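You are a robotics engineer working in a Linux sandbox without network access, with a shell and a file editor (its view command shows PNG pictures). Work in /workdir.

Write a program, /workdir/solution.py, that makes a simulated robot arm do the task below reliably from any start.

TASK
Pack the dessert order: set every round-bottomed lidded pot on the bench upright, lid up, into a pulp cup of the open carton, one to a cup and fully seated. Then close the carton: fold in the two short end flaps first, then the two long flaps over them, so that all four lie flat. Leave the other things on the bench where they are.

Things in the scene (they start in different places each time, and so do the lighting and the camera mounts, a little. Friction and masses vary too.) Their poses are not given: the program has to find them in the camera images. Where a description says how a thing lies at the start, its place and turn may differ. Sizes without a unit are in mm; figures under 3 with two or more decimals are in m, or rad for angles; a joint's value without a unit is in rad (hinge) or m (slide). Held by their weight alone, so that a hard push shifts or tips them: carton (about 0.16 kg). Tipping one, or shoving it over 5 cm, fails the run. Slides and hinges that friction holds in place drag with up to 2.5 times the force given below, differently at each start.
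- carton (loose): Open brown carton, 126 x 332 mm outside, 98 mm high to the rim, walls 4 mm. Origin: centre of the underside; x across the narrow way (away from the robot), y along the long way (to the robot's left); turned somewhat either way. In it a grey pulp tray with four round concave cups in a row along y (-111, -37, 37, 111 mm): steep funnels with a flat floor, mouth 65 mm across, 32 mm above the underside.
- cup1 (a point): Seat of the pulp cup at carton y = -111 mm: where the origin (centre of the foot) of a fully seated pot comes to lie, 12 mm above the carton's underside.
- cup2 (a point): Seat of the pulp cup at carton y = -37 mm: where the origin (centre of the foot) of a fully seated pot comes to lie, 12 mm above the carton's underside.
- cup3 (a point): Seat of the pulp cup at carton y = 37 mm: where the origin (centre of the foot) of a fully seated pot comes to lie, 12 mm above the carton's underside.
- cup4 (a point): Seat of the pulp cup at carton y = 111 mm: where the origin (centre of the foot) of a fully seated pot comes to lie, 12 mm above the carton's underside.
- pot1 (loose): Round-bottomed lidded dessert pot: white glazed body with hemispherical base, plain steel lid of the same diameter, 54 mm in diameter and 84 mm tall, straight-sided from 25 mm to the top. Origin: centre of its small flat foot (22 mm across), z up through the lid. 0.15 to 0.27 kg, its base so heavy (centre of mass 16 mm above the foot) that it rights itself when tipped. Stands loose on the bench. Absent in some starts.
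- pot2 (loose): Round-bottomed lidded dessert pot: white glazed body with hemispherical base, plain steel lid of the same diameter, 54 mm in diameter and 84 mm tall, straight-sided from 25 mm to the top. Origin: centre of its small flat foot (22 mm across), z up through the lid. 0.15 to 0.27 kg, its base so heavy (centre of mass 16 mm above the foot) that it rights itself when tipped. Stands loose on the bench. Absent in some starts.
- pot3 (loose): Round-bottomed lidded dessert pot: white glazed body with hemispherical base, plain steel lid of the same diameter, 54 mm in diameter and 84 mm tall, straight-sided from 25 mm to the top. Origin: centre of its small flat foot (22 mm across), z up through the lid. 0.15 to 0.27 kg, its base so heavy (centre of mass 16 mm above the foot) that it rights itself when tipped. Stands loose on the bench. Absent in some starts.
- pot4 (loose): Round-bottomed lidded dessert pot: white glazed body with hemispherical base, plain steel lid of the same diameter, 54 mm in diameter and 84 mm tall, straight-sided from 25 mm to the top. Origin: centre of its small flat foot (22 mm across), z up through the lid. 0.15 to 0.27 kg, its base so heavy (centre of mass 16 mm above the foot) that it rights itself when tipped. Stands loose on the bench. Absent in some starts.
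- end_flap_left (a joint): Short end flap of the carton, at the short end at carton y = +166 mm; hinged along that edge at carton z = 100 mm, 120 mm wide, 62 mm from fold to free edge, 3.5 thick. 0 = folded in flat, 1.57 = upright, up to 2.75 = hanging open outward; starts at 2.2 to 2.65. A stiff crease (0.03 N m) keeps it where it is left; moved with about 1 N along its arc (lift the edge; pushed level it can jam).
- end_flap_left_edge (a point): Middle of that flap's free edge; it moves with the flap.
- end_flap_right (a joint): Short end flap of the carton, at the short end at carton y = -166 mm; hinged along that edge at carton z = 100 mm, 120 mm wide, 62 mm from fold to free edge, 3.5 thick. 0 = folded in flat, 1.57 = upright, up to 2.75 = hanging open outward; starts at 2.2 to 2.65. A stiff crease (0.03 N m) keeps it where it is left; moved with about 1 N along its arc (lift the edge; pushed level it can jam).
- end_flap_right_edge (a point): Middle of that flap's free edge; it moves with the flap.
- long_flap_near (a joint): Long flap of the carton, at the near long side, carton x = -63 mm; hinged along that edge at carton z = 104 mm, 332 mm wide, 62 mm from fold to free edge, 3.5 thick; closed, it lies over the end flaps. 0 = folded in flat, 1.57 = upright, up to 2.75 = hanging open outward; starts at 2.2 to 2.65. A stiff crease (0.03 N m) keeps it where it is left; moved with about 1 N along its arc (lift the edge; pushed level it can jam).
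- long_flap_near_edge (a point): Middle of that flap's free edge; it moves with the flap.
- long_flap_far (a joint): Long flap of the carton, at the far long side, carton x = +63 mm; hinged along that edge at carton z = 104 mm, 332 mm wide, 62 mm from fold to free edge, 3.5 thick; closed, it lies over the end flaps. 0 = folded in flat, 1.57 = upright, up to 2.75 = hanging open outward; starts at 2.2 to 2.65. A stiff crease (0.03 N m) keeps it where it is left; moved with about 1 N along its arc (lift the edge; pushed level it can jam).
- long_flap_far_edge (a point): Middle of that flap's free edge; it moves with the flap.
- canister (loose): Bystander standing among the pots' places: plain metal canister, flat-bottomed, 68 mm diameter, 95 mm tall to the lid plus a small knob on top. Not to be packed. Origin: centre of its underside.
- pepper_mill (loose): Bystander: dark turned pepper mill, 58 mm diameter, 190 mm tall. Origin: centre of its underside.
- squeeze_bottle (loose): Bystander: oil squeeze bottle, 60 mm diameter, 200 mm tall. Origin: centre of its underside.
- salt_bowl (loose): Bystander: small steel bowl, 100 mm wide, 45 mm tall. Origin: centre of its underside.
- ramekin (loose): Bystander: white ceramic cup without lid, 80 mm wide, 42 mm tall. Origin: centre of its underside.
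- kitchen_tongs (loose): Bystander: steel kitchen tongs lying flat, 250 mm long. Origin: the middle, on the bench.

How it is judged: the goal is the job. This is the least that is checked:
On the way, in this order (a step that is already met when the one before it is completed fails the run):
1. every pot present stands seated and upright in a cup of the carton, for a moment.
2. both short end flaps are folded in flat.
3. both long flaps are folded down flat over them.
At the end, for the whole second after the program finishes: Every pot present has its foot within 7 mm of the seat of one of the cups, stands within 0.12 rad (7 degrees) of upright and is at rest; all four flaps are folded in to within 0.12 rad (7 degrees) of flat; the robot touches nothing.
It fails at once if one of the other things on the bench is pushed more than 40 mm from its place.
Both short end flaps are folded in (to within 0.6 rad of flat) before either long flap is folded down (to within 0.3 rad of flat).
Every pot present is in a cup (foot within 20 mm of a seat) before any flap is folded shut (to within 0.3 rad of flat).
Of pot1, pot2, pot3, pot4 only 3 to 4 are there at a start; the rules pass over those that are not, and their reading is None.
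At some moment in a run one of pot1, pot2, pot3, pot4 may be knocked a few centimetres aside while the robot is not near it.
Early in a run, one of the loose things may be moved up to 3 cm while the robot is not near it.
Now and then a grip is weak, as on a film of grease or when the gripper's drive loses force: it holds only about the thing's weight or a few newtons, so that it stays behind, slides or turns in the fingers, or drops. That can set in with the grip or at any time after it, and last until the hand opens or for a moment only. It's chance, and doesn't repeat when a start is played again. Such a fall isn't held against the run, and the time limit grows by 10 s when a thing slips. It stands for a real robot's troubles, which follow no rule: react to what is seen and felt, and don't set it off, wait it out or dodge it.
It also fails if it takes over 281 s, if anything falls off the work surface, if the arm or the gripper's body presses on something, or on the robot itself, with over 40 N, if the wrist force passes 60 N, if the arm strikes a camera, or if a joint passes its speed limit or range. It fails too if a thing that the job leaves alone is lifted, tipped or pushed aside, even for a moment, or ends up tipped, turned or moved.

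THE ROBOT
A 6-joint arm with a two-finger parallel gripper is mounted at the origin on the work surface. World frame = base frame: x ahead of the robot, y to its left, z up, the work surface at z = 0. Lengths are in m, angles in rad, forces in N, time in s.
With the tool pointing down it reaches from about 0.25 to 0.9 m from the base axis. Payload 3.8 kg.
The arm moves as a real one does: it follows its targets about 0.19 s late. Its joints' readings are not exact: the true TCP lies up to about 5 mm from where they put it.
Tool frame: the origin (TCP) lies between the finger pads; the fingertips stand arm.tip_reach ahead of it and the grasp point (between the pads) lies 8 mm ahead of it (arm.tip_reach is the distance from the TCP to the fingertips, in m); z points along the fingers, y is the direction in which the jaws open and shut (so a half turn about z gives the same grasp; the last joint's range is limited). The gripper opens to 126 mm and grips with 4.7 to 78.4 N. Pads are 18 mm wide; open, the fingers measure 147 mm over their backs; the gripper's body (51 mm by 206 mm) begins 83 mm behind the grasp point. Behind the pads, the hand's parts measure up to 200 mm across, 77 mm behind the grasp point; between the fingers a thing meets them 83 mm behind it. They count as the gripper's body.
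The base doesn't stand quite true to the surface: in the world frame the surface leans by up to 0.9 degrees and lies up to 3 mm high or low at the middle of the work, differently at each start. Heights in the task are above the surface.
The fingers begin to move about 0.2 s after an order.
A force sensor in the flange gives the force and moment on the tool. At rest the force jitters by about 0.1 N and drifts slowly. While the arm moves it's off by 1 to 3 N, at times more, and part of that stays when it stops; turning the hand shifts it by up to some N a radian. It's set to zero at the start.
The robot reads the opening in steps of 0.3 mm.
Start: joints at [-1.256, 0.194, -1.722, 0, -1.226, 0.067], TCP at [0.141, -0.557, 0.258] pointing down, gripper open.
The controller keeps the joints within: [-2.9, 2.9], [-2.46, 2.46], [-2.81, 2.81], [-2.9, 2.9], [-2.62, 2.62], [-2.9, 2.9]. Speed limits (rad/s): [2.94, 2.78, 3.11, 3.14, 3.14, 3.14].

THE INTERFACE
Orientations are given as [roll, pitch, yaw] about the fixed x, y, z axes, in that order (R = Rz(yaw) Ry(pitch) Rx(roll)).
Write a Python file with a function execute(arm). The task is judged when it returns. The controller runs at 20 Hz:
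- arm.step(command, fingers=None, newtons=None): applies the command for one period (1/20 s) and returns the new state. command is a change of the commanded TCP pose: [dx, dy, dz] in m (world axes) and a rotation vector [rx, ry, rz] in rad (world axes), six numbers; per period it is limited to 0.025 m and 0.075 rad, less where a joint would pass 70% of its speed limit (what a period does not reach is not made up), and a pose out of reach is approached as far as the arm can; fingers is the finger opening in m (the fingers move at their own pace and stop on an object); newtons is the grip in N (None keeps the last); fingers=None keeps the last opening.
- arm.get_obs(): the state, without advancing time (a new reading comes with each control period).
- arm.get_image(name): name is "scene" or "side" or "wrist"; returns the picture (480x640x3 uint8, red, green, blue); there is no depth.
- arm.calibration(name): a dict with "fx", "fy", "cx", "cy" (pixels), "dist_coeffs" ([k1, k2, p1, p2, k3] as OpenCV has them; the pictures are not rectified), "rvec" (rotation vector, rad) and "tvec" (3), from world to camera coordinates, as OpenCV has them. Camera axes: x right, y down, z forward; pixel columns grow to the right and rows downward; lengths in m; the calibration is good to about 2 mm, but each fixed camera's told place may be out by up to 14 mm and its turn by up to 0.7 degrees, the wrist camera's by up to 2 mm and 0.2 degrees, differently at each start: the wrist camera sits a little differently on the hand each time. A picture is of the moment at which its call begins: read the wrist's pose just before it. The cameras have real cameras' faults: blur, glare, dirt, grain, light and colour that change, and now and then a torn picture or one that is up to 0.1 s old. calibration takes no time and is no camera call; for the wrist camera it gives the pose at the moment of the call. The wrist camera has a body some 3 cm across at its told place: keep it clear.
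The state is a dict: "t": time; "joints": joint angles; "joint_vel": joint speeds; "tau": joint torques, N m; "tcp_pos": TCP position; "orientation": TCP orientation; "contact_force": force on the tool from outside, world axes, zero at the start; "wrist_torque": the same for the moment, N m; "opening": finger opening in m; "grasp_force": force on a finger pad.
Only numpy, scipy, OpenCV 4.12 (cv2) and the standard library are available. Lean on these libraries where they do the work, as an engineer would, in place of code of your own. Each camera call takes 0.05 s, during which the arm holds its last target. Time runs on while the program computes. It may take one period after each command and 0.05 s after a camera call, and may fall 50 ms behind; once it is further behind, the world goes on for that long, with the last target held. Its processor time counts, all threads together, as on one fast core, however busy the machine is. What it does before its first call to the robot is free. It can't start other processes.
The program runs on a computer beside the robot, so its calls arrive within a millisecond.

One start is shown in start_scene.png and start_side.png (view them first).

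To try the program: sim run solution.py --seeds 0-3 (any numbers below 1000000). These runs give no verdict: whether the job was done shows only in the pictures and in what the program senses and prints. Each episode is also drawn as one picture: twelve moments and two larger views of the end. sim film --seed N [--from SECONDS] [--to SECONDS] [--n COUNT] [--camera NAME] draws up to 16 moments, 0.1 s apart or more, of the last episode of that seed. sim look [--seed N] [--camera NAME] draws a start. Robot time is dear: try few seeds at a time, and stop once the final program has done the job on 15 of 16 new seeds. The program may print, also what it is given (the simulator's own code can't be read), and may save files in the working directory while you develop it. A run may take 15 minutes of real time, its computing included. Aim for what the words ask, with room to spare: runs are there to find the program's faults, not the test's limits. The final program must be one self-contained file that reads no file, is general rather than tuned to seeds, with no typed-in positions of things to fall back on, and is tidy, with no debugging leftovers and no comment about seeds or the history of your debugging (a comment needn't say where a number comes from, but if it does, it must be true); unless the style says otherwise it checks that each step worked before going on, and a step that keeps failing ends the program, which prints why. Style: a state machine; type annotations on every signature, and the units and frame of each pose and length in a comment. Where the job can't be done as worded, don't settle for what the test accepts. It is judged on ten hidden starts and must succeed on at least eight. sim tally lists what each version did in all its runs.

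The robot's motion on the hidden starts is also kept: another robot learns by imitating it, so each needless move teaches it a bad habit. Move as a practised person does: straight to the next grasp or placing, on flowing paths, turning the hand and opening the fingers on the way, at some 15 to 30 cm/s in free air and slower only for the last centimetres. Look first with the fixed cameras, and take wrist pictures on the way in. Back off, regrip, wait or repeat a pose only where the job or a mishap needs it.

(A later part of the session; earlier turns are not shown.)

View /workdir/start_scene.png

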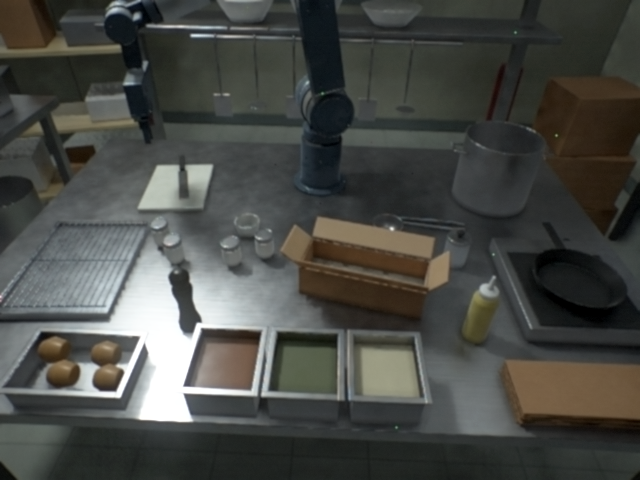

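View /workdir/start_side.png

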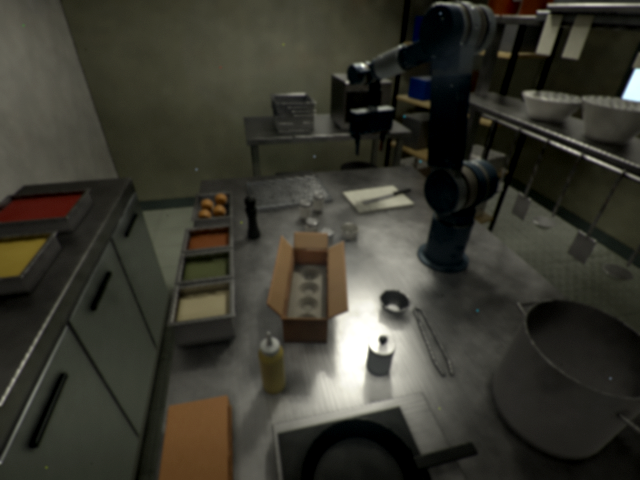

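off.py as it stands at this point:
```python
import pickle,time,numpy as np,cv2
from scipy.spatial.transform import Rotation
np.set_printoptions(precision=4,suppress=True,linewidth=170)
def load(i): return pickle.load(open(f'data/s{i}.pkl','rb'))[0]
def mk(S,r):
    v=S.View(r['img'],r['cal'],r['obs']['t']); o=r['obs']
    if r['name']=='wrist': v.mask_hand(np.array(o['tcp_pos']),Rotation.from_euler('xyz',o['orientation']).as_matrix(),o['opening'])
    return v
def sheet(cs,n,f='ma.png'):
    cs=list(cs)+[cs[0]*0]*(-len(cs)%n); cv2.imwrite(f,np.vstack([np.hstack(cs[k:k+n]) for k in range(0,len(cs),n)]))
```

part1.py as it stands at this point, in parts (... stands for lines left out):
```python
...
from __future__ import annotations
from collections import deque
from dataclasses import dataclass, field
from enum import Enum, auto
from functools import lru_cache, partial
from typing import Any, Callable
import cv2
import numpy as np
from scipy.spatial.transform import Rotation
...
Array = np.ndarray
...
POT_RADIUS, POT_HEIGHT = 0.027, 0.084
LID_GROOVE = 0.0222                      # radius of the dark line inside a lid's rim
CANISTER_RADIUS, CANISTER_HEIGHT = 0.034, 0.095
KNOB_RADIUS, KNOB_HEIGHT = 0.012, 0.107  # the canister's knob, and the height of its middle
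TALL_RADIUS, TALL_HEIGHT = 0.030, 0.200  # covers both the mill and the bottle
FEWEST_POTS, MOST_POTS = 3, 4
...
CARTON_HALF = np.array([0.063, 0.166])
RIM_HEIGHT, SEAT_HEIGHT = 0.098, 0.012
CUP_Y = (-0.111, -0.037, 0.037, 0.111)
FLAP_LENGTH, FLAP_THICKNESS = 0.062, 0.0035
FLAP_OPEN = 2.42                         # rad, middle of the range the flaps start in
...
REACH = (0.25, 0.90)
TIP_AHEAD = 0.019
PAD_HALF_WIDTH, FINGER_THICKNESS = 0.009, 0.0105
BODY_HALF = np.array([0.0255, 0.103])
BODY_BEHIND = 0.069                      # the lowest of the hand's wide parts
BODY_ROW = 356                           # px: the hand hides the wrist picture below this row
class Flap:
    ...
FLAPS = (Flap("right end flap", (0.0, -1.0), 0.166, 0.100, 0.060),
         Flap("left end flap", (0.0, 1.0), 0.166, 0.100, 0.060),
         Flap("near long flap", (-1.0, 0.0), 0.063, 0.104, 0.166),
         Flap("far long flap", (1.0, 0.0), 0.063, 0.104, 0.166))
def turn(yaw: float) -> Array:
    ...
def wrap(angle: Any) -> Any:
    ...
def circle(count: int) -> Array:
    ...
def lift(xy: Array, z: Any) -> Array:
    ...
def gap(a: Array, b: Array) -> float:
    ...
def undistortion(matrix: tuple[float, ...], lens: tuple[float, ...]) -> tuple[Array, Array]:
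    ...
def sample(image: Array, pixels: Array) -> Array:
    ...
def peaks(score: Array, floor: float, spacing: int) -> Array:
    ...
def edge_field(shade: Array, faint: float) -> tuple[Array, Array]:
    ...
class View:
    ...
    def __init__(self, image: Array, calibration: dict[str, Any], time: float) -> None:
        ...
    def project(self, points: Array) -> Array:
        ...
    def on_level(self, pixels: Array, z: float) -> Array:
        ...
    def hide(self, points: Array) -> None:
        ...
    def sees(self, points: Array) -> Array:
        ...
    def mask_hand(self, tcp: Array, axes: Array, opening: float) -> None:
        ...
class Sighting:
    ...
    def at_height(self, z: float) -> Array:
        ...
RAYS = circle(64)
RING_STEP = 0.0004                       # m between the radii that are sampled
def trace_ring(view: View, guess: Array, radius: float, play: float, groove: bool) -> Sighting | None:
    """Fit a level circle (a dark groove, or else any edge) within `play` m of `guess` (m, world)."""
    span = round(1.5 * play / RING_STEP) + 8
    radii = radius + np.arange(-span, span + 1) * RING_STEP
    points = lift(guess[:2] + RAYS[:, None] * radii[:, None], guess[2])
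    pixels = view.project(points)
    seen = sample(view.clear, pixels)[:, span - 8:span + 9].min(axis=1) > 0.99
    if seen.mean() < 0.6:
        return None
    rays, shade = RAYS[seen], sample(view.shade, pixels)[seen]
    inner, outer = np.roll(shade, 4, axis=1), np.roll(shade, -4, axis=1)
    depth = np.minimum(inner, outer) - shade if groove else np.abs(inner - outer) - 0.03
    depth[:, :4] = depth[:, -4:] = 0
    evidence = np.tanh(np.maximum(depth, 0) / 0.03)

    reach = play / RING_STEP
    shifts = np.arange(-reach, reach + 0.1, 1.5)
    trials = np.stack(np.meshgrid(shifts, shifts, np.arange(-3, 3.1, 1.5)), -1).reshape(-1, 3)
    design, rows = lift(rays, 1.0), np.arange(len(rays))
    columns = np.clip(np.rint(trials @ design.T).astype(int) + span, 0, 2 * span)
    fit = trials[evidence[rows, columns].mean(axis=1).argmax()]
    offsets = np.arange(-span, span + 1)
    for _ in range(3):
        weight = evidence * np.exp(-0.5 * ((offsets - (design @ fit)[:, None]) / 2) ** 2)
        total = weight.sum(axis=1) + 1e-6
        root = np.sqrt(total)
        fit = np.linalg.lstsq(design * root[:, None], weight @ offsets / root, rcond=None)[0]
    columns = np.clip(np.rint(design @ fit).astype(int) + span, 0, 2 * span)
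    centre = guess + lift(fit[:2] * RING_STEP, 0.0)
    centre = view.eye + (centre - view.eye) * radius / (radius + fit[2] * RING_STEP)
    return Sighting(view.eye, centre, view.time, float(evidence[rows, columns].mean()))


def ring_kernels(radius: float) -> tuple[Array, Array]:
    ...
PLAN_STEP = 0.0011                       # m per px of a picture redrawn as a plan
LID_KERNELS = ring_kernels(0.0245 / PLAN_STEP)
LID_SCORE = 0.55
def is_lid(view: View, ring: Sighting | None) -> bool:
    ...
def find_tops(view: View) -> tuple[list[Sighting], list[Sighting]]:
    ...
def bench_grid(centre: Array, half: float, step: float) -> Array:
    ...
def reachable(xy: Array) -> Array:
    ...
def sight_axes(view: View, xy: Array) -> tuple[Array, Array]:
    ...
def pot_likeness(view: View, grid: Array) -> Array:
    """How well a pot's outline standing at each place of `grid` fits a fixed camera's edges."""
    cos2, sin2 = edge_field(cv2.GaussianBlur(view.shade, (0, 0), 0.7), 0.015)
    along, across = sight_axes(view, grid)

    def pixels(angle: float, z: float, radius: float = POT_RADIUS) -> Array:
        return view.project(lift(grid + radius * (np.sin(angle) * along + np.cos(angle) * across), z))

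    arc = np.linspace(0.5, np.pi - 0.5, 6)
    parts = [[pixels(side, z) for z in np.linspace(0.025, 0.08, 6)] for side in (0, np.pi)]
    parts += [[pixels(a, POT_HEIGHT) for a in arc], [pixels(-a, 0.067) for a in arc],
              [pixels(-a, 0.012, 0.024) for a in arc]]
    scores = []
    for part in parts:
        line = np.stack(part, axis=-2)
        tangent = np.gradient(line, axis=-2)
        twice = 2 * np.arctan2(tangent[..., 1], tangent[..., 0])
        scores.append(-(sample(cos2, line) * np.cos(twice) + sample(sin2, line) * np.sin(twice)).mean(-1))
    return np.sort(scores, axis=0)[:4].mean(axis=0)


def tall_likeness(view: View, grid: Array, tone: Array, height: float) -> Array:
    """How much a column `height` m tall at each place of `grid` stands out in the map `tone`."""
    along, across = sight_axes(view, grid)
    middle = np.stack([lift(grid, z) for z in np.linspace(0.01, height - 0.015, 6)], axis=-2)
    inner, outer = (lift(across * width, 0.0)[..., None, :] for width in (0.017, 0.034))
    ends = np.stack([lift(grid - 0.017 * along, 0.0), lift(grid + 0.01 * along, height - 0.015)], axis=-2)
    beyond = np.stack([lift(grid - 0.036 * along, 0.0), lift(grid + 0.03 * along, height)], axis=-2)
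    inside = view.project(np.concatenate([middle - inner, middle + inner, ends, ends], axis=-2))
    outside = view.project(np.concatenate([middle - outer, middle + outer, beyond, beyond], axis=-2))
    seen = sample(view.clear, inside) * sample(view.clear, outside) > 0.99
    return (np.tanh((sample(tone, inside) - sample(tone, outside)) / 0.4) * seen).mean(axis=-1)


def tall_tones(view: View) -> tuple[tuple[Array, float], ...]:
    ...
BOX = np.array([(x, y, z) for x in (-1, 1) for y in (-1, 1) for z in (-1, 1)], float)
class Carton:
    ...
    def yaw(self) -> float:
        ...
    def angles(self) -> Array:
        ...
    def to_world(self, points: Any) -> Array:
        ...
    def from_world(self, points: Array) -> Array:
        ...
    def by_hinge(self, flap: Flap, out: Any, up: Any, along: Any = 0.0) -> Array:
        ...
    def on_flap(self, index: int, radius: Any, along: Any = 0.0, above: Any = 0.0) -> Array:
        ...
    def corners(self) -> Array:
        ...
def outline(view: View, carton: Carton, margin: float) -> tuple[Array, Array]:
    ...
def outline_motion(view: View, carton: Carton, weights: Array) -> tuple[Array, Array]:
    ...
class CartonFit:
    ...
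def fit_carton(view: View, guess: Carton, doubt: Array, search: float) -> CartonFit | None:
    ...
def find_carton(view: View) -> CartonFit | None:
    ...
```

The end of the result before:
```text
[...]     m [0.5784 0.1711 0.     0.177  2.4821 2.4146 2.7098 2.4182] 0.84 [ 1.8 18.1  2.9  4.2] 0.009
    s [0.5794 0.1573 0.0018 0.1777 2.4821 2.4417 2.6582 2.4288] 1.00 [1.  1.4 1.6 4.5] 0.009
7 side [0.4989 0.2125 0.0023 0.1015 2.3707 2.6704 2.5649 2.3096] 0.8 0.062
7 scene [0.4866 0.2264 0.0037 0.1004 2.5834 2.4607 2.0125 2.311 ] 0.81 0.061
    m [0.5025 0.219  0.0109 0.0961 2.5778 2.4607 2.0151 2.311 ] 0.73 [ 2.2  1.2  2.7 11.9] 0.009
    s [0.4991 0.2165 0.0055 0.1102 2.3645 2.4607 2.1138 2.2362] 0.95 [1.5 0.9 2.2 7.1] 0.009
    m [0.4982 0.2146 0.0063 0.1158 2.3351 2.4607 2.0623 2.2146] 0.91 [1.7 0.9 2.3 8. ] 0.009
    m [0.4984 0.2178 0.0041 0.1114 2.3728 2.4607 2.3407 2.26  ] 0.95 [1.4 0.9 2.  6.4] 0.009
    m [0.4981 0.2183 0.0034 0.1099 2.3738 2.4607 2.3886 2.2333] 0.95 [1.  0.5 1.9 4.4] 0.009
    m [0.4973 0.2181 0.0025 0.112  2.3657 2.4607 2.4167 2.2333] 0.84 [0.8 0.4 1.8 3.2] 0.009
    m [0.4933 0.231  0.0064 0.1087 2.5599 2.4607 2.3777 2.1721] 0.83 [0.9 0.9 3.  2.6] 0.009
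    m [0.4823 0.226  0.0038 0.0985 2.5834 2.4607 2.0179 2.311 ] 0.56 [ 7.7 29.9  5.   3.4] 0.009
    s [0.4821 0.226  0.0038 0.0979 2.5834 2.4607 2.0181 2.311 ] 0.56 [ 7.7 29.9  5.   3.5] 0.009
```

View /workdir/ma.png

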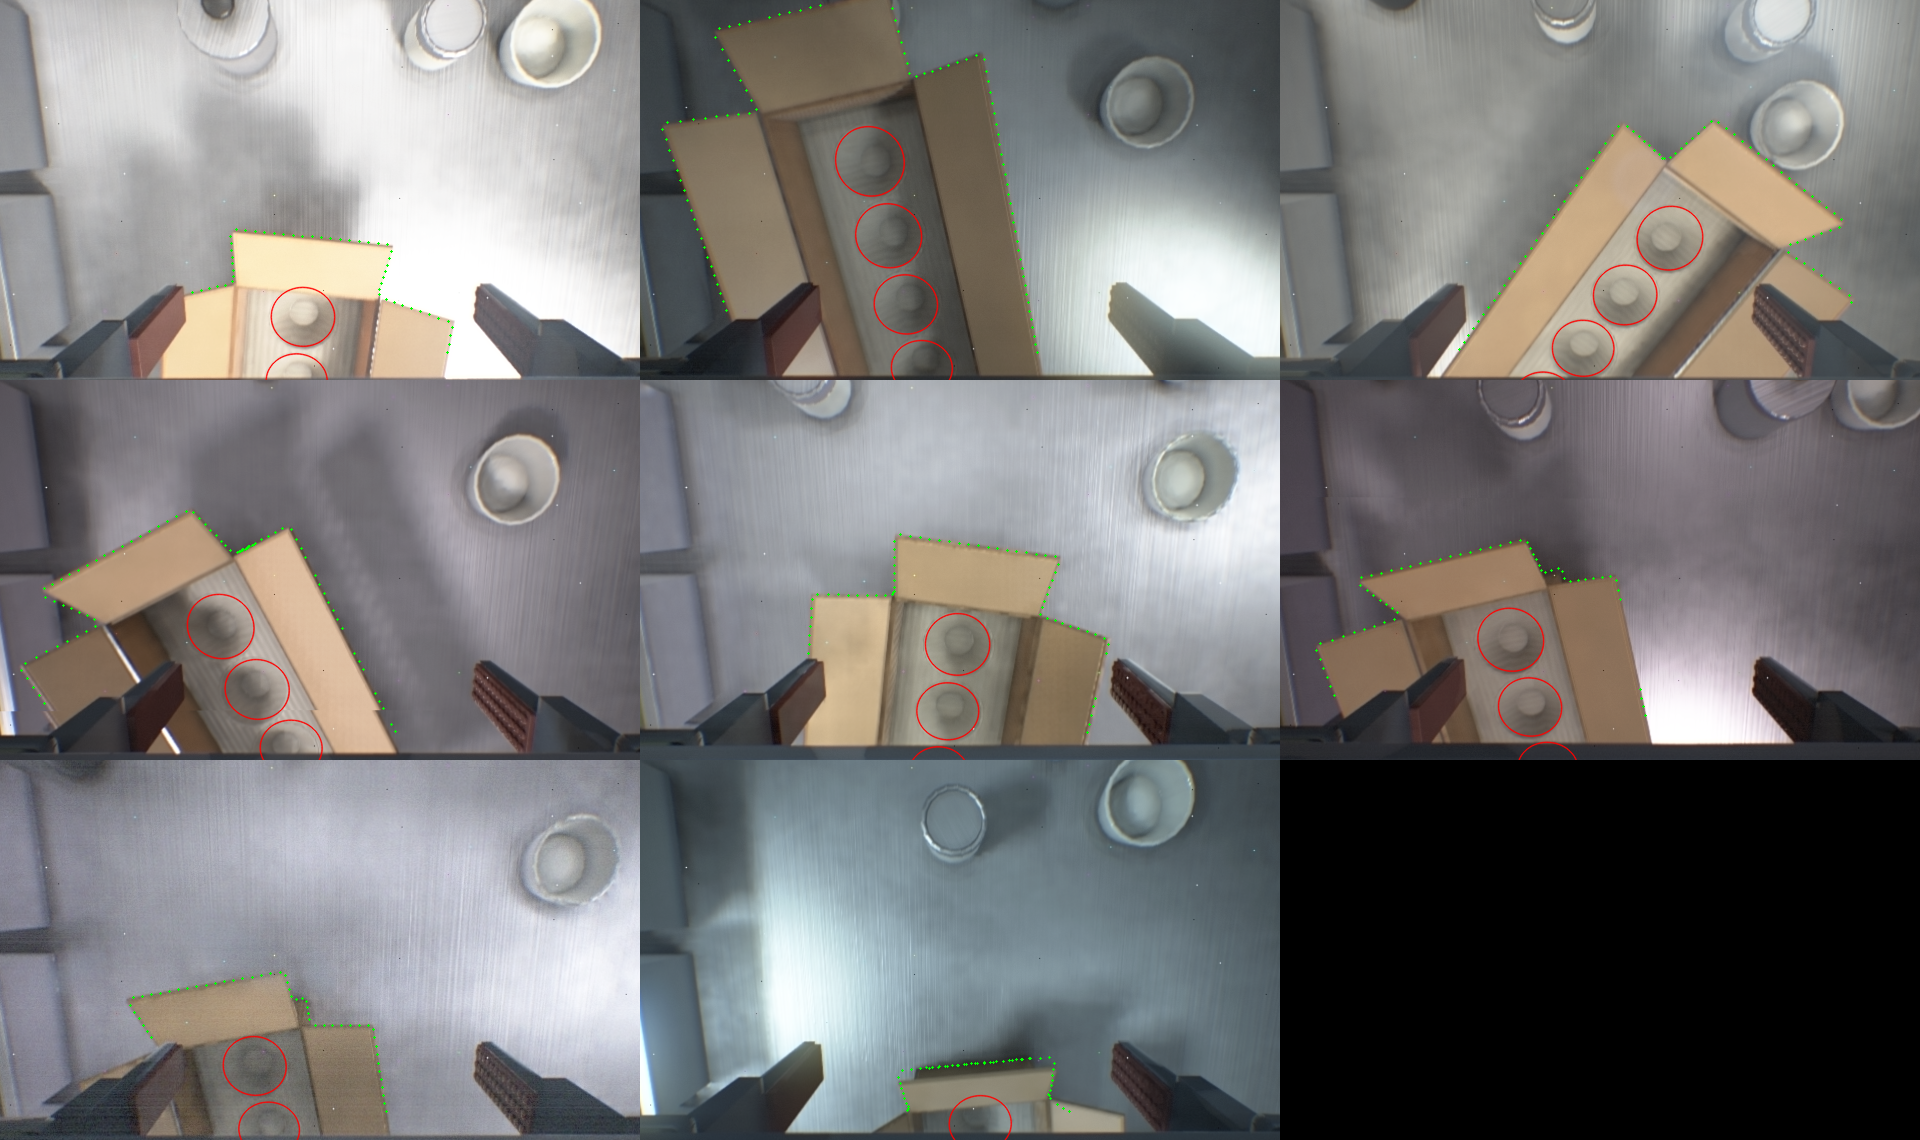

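```bash
cd /workdir; cat > t5.py <<'E'
from off import *
import part1 as S
GT={0:[(.43,-.339),(.515,-.278),(.431,-.212),(.40,.32)],1:[(.559,-.294),(.617,-.235),(.374,.318)],2:[(.321,-.299),(.524,-.335),(.566,-.238),(.396,-.221)],3:[(.406,-.48),(.508,-.339),(.39,.36)],4:[(.441,-.477),(.49,-.4),(.341,-.272),(.663,-.24)],5:[(.511,-.393),(.419,-.34),(.607,-.225),(.376,.359)],6:[(.479,-.322),(.562,-.278),(.655,-.292),(.35,.283)],7:[(.345,-.303),(.449,-.274),(.541,-.183)]}
ims=[]
for i in range(8):
  D=load(i); V=[mk(S,D[k]) for k in (0,1)]
  f=max(filter(None,[S.find_carton(v) for v in V]),key=lambda f:f.support); c=f.carton
  for v in V:
    for b in c.corners(): pass
  t=time.process_time()
  g=S.bench_grid(np.array([.55,0]),.6,.006)[:,45:160]
  M=[S.pot_likeness(v,g)*S.reachable(g) for v in V]; t1=time.process_time()-t
  k=np.ones((7,7),'u1')
  comb=(cv2.dilate(M[0],k)+cv2.dilate(M[1],k))/2+.01*(M[0]+M[1])
  row=[]
  for m in M+[comb]:
    im=cv2.applyColorMap((m.clip(0,.7)/.7*255).astype('u1'),cv2.COLORMAP_INFERNO); im=cv2.resize(im,None,fx=2.5,fy=2.5)
    for p in GT[i]: cv2.circle(im,tuple(((np.array(p)-g[0,0])/.006*2.5+1).astype(int)),14,(0,255,0))
    row.append(im.transpose(1,0,2))
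  ims.append(np.hstack(row))
  for n,m in zip(('scene','side','comb'),M+[comb]):
    print(i,n,' '.join(('*' if min(S.gap(g[r,q],p) for p in GT[i])<.045 else '')+'%d'%(m[r,q]*100) for r,q in S.peaks(m,.1,11)[:14]))
  for j in (0,1):
    t=time.process_time()
    M=[S.tall_likeness(v,g,*S.tall_tones(v)[j])*S.reachable(g) for v in V]
    comb=(cv2.dilate(M[0],k)+cv2.dilate(M[1],k))/2+.05*(M[0]+M[1])
    print('   tall',j,[(g[r,q].round(3).tolist(),round(float(comb[r,q]),2)) for r,q in S.peaks(comb,.1,11)[:3]],round(t1,2),round(time.process_time()-t,2))
    if j==0:
      r,q=S.peaks(comb,.1,11)[0]; gg=S.bench_grid(g[r,q],.06,.004)
      out=[]
      for r in D[4:]:
        v=mk(S,r); m=S.tall_likeness(v,gg,*S.tall_tones(v)[0]); a=np.unravel_index(m.argmax(),m.shape)
        if m.max()>.2: out.append('(%.3f %.3f %.2f)'%(*gg[a],m.max()))
      print('      ',*out)
cv2.imwrite('ma.png',np.vstack(ims[:6]))
E
python3 t5.py
```

View /workdir/ma.png

```text
0 scene *57 *50 45 43 41 40 *34 32 31 *29 *27 27 26 26
0 side 49 *47 *37 33 33 32 *31 30 27 26 26 26 23 22
0 comb *49 *47 33 33 *30 29 29 28 26 26 24 24 23 23
   tall 0 [([0.772, -0.306], 0.76), ([0.712, 0.462], 0.48), ([0.76, -0.234], 0.42)] 0.11 0.08
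       (0.760 -0.322 0.28) (0.744 -0.322 0.37) (0.724 -0.334 0.40) (0.724 -0.334 0.39) (0.776 -0.314 0.37) (0.772 -0.314 0.29) (0.772 -0.314 0.29) (0.772 -0.310 0.35) (0.756 -0.306 0.35) (0.772 -0.306 0.23)
   tall 1 [([0.694, 0.474], 0.48), ([0.838, 0.036], 0.26), ([0.85, -0.054], 0.25)] 0.11 0.06
1 scene *49 45 40 *39 *39 38 31 30 28 26 *26 24 24 24
1 side *44 40 33 31 30 29 28 28 27 25 *24 23 23 23
1 comb *43 *36 30 26 26 26 26 26 26 25 25 23 23 23
   tall 0 [([0.76, -0.294], 0.69), ([0.694, 0.438], 0.59), ([0.754, -0.21], 0.48)] 0.1 0.06
       (0.748 -0.298 0.33) (0.744 -0.298 0.39) (0.728 -0.302 0.40) (0.728 -0.302 0.40) (0.708 -0.306 0.38) (0.700 -0.306 0.33) (0.716 -0.298 0.32) (0.704 -0.290 0.36) (0.736 -0.298 0.33) (0.736 -0.290 0.24)
   tall 1 [([0.67, 0.45], 0.48), ([0.862, -0.06], 0.23), ([0.856, 0.036], 0.19)] 0.1 0.07
2 scene *58 *50 *48 *46 40 39 33 33 25 25 24 24 24 23
2 side 45 43 34 *34 *30 29 28 28 26 *26 25 23 23 22
2 comb *42 *39 38 *38 *36 36 23 23 23 22 21 20 20 20
   tall 0 [([0.748, -0.252], 0.69), ([0.352, -0.024], 0.38), ([0.814, 0.09], 0.36)] 0.1 0.06
       (0.724 -0.268 0.22) (0.720 -0.272 0.28) (0.720 -0.276 0.29) (0.724 -0.268 0.30) (0.724 -0.280 0.40) (0.712 -0.276 0.36) (0.724 -0.272 0.36) (0.720 -0.268 0.39) (0.720 -0.272 0.47) (0.720 -0.268 0.38)
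   tall 1 [([0.676, 0.444], 0.55), ([0.862, 0.048], 0.27), ([0.862, -0.018], 0.23)] 0.1 0.06
3 scene *54 *49 38 34 33 *30 29 27 27 24 24 24 *23 21
3 side 59 43 42 38 *34 33 30 29 29 29 28 28 *28 27
3 comb *55 *44 35 33 31 28 28 28 26 22 22 22 21 21
   tall 0 [([0.724, -0.336], 0.65), ([0.79, -0.3], 0.52), ([0.784, -0.042], 0.52)] 0.1 0.06
       (0.724 -0.324 0.30) (0.716 -0.328 0.57) (0.716 -0.328 0.62) (0.724 -0.320 0.60) (0.712 -0.328 0.62) (0.716 -0.320 0.57) (0.716 -0.320 0.43) (0.716 -0.320 0.46) (0.724 -0.316 0.44) (0.724 -0.304 0.36)
   tall 1 [([0.694, 0.414], 0.63), ([0.856, 0.036], 0.3), ([0.856, 0.114], 0.17)] 0.1 0.06
4 scene *51 42 *41 39 37 *36 33 *31 *31 28 28 *27 26 25
4 side *49 45 45 *42 42 42 38 36 *35 34 33 32 32 31
4 comb *44 *43 40 *37 32 30 30 28 28 28 28 27 25 25
   tall 0 [([0.748, -0.294], 0.81), ([0.742, -0.21], 0.69), ([0.55, -0.066], 0.43)] 0.1 0.06
       (0.744 -0.306 0.36) (0.736 -0.314 0.37) (0.728 -0.306 0.37) (0.740 -0.310 0.37) (0.736 -0.306 0.40) (0.712 -0.302 0.34) (0.724 -0.306 0.37) (0.724 -0.302 0.33) (0.740 -0.294 0.36) (0.732 -0.290 0.25)
   tall 1 [([0.706, 0.384], 0.64), ([0.838, 0.036], 0.32), ([0.85, -0.06], 0.28)] 0.1 0.06
5 scene *63 *50 *43 34 33 33 *31 30 30 29 29 28 28 27
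5 side *50 *41 41 33 32 31 30 29 25 24 23 23 21 21
5 comb *52 *45 *31 31 30 27 24 24 23 23 23 23 22 22
   tall 0 [([0.736, -0.3], 0.7), ([0.688, 0.36], 0.57), ([0.736, -0.21], 0.44)] 0.1 0.06
       (0.740 -0.296 0.30) (0.740 -0.284 0.38) (0.724 -0.296 0.39) (0.728 -0.292 0.41) (0.740 -0.288 0.48) (0.736 -0.288 0.43) (0.736 -0.288 0.42) (0.736 -0.284 0.44) (0.740 -0.284 0.43) (0.732 -0.284 0.30)
   tall 1 [([0.658, 0.384], 0.5), ([0.862, -0.06], 0.32), ([0.856, 0.03], 0.3)] 0.1 0.06
6 scene *43 34 33 30 28 26 26 26 25 24 22 *22 22 22
6 side 40 39 *38 35 *33 32 32 31 30 30 29 *29 27 26
6 comb *36 32 29 28 *26 25 24 *24 *23 23 22 22 22 21
   tall 0 [([0.76, -0.27], 0.78), ([0.682, 0.27], 0.44), ([0.562, 0.006], 0.39)] 0.1 0.06
       (0.708 -0.314 0.24) (0.704 -0.310 0.26) (0.708 -0.310 0.28) (0.700 -0.314 0.30) (0.736 -0.282 0.39) (0.756 -0.270 0.33) (0.756 -0.266 0.33) (0.744 -0.274 0.33) (0.724 -0.262 0.37) (0.744 -0.250 0.31)
   tall 1 [([0.682, 0.474], 0.51), ([0.856, 0.042], 0.22), ([0.856, -0.06], 0.21)] 0.1 0.06
7 scene *65 *56 *56 *54 *46 *37 36 33 31 26 24 23 23 23
7 side 47 47 30 30 *29 29 29 27 27 26 26 26 *25 25
7 comb *45 *43 *42 *41 33 31 31 28 26 24 23 21 21 20
   tall 0 [([0.754, -0.276], 0.66), ([0.748, -0.144], 0.4), ([0.544, 0.444], 0.38)] 0.1 0.06
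       (0.714 -0.324 0.43) (0.694 -0.328 0.50) (0.698 -0.324 0.50) (0.698 -0.320 0.51) (0.726 -0.308 0.50) (0.722 -0.308 0.49) (0.730 -0.304 0.48) (0.726 -0.300 0.48) (0.738 -0.296 0.46) (0.734 -0.296 0.24)
   tall 1 [([0.664, 0.438], 0.52), ([0.85, -0.018], 0.23), ([0.844, 0.024], 0.2)] 0.1 0.06
```

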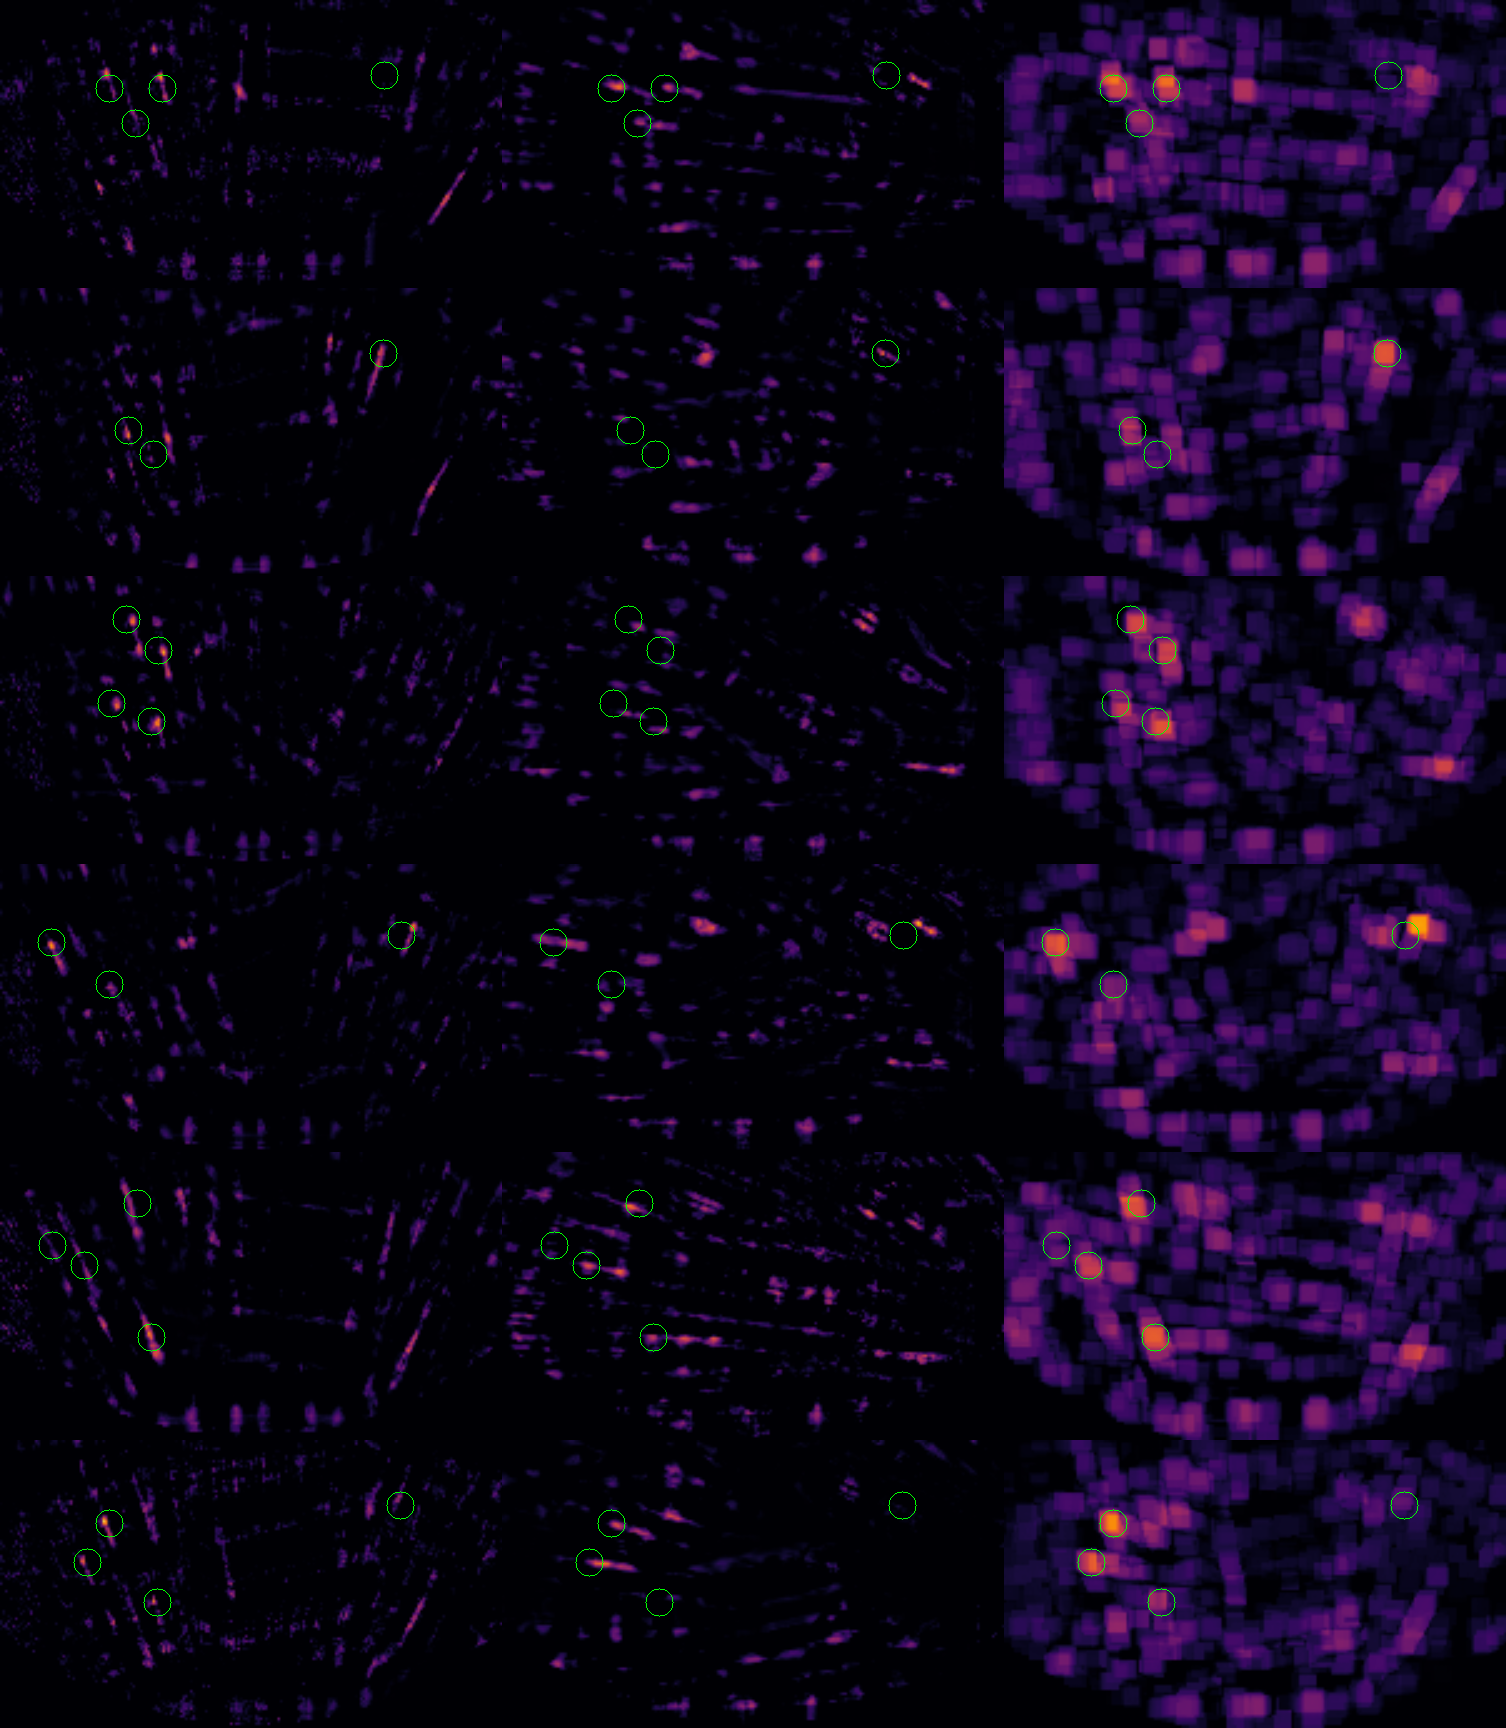

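```bash
cd /workdir; python3 - <<'E'
s=open('part1.py').read()
a=s.index("    along, across = sight_axes(view, grid)\n    middle = ")
b=s.index("    seen = sample(view.clear, inside) * sample(view.clear, outside) > 0.99")
s=s[:a]+'''    along, across = sight_axes(view, grid)
    arc = np.linspace(0.4, np.pi - 0.4, 5)
    probes = [(-a, 0.005, 0.023, 0.035) for a in arc]                # angle, z, inner and outer radius
    probes += [(a, height - 0.015, 0.010, 0.034) for a in arc[1:4]]
    probes += [(a, z, 0.014, 0.036) for a in (0, np.pi) for z in np.linspace(0.04, height - 0.02, 4)]
    angle, z, inner, outer = np.array(probes).T
    radial = np.sin(angle)[:, None] * along[..., None, :] + np.cos(angle)[:, None] * across[..., None, :]
    inside, outside = (view.project(lift(grid[..., None, :] + radial * radius[:, None], z))
                       for radius in (inner, outer))
'''+s[b:]
s=s.replace("if seen.mean() < 0.6:","if seen.mean() < 0.5:")
open('part1.py','w').write(s)
E
python3 t5.py | grep -A1 "tall 0" | grep -v '^--' | cut -c1-260
cat > t6.py <<'E'
from off import *
import part1 as S
for i in range(8):
  cl=[];cn=[]
  for r in load(i)[4:]:
    v=mk(S,r); L,C=S.find_tops(v); cn+=[(c.at_height(.095)[:2].round(3).tolist()) for c in C]
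    for s in L:
        for c in cl:
            if S.gap(c[0].at_height(.084),s.at_height(.084))<.02: c.append(s);break
        else: cl.append([s])
  for c in cl:
    A=np.zeros((3,3));b=np.zeros(3)
    for s in c:
        d=s.centre-s.eye;d/=np.linalg.norm(d);M=np.eye(3)-np.outer(d,d);A+=M;b+=M@s.eye
    print(i,np.linalg.lstsq(A,b)[0],[int(s.centre[2]*1000) for s in c])
  print('  can',len(cn),cn[:1],cn[-1:])
E
python3 t6.py
```

```text
   tall 0 [([0.772, -0.306], 0.76), ([0.532, 0.336], 0.46), ([0.754, -0.228], 0.43)] 0.11 0.1
       (0.780 -0.314 0.32) (0.776 -0.314 0.42) (0.768 -0.314 0.42) (0.776 -0.314 0.42) (0.776 -0.310 0.39) (0.776 -0.314 0.35) (0.776 -0.310 0.35) (0.776 -0.310 0.41) (0.772 -0.310 0.41)
   tall 0 [([0.766, -0.282], 0.65), ([0.688, 0.438], 0.6), ([0.754, -0.216], 0.52)] 0.1 0.08
       (0.742 -0.294 0.22) (0.750 -0.302 0.35) (0.746 -0.298 0.39) (0.738 -0.298 0.40) (0.738 -0.294 0.41) (0.746 -0.294 0.41) (0.746 -0.298 0.36) (0.746 -0.298 0.35) (0.742 -0.294 0.39) (0.730 -0.290 0.36) (0.738 -0.290 0.26)
   tall 0 [([0.748, -0.252], 0.6), ([0.802, 0.09], 0.38), ([0.736, -0.03], 0.36)] 0.1 0.08
       (0.728 -0.280 0.23) (0.724 -0.280 0.28) (0.724 -0.276 0.29) (0.728 -0.276 0.29) (0.728 -0.272 0.30) (0.728 -0.276 0.40) (0.724 -0.276 0.41) (0.724 -0.272 0.42) (0.732 -0.268 0.41) (0.728 -0.272 0.49) (0.724 -0.272 0.40)
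   tall 0 [([0.724, -0.336], 0.6), ([0.784, -0.306], 0.53), ([0.784, -0.054], 0.52)] 0.1 0.09
       (0.728 -0.316 0.34) (0.724 -0.324 0.51) (0.724 -0.324 0.56) (0.728 -0.324 0.56) (0.728 -0.320 0.59) (0.724 -0.316 0.55) (0.716 -0.320 0.48) (0.720 -0.320 0.47) (0.720 -0.320 0.49) (0.720 -0.320 0.43)
   tall 0 [([0.748, -0.294], 0.77), ([0.742, -0.234], 0.65), ([0.622, 0.246], 0.4)] 0.1 0.08
       (0.752 -0.298 0.38) (0.748 -0.298 0.38) (0.748 -0.298 0.38) (0.748 -0.294 0.37) (0.744 -0.302 0.43) (0.744 -0.298 0.36) (0.744 -0.298 0.35) (0.744 -0.298 0.37) (0.748 -0.298 0.39) (0.744 -0.294 0.26)
   tall 0 [([0.73, -0.3], 0.57), ([0.7, 0.354], 0.51), ([0.742, -0.21], 0.45)] 0.1 0.08
       (0.742 -0.288 0.27) (0.742 -0.288 0.33) (0.742 -0.284 0.39) (0.742 -0.284 0.39) (0.742 -0.284 0.40) (0.746 -0.284 0.54) (0.742 -0.284 0.45) (0.742 -0.284 0.45) (0.742 -0.284 0.51) (0.738 -0.280 0.48) (0.738 -0.280 0.36)
   tall 0 [([0.76, -0.27], 0.74), ([0.55, -0.012], 0.42), ([0.868, -0.066], 0.4)] 0.1 0.08
       (0.764 -0.266 0.23) (0.764 -0.262 0.26) (0.760 -0.270 0.27) (0.764 -0.266 0.31) (0.760 -0.266 0.36) (0.752 -0.270 0.34) (0.752 -0.266 0.32) (0.744 -0.266 0.31) (0.760 -0.262 0.39) (0.756 -0.258 0.33)
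   tall 0 [([0.742, -0.282], 0.66), ([0.742, -0.156], 0.43), ([0.55, 0.438], 0.36)] 0.1 0.09
       (0.750 -0.298 0.20) (0.754 -0.298 0.42) (0.750 -0.298 0.43) (0.750 -0.298 0.43) (0.750 -0.294 0.43) (0.746 -0.298 0.52) (0.750 -0.302 0.44) (0.750 -0.302 0.43) (0.738 -0.302 0.45) (0.742 -0.298 0.46) (0.734 -0.298 0.25)
0 [ 0.4295 -0.3393  0.0853] [85, 84, 84, 84, 83, 85, 84, 84, 85]
0 [ 0.5148 -0.2786  0.0854] [85, 86, 85, 84, 84, 84, 83, 83, 85, 82]
0 [ 0.4313 -0.212   0.0843] [89, 87, 85, 85, 80, 81]
  can 9 [[0.648, -0.553]] [[0.612, 0.307]]
1 [ 0.5589 -0.2948  0.0862] [87, 84, 83, 81, 83, 84, 84, 84, 84]
1 [ 0.5949 -0.2211  0.1749] [81]
1 [0.3754 0.3163 0.0889] [84, 87, 88]
  can 12 [[0.449, -0.277]] [[0.417, 0.275]]
2 [ 0.5255 -0.3315  0.07  ] [78, 74, 75, 74, 77, 77, 77, 77, 66]
2 [ 0.314  -0.2944  0.0704] [80, 74, 78, 79, 80]
2 [ 0.5667 -0.2358  0.0838] [81, 81, 81, 78, 74, 74]
2 [ 0.3941 -0.2195  0.0814] [80, 81, 80, 75, 79, 79, 85]
  can 3 [[0.51, -0.552]] [[0.437, 0.307]]
3 [ 0.4064 -0.4799  0.0787] [75, 83, 81, 78, 81, 81, 79, 79, 78, 105]
3 [ 0.5089 -0.3378  0.0792] [78, 79, 79, 79, 81, 81, 81, 79, 72]
  can 12 [[0.587, -0.285]] [[0.628, -0.025]]
4 [ 0.4403 -0.4769  0.0884] [87, 90, 89, 86, 87, 86, 107, 78]
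4 [ 0.4894 -0.4     0.0892] [88, 88, 87, 84, 86, 84, 86, 86, 85]
4 [ 0.3515 -0.2133 -0.1132] [132]
4 [ 0.3369 -0.2735  0.0731] [77, 84, 88, 88, 89, 81]
4 [ 0.6622 -0.2406  0.085 ] [88, 88, 87, 81, 84]
  can 5 [[0.504, -0.581]] [[0.349, -0.135]]
5 [ 0.5117 -0.3926  0.0847] [80, 73, 74, 74, 76, 76, 75, 77, 77, 76]
5 [ 0.418  -0.3389  0.0797] [75, 77, 78, 78, 76, 75, 78, 78, 74]
5 [ 0.608  -0.2236  0.0785] [78, 79, 78, 75]
5 [0.3747 0.3616 0.0821] [96]
  can 7 [[0.309, -0.665]] [[0.569, 0.096]]
6 [ 0.5613 -0.2794  0.0894] [90, 88, 88, 86, 86, 87, 86, 81, 86]
6 [ 0.4786 -0.3213  0.0859] [84, 83, 86, 87, 86, 79]
6 [ 0.6537 -0.2919  0.0859] [85, 86, 86, 83, 83]
6 [ 0.591  -0.2363  0.2333] [121]
6 [0.3517 0.2812 0.0888] [90, 91]
  can 16 [[0.376, -0.647]] [[0.535, 0.245]]
7 [ 0.3416 -0.3012  0.0784] [111, 109, 66, 80, 80, 75, 70]
7 [ 0.4487 -0.2734  0.0828] [82, 85, 85, 81, 84, 81, 81, 80, 75, 70]
7 [ 0.5406 -0.1825  0.0819] [84, 83, 80, 71, 78, 78]
  can 14 [[0.606, -0.383]] [[0.734, -0.137]]
```

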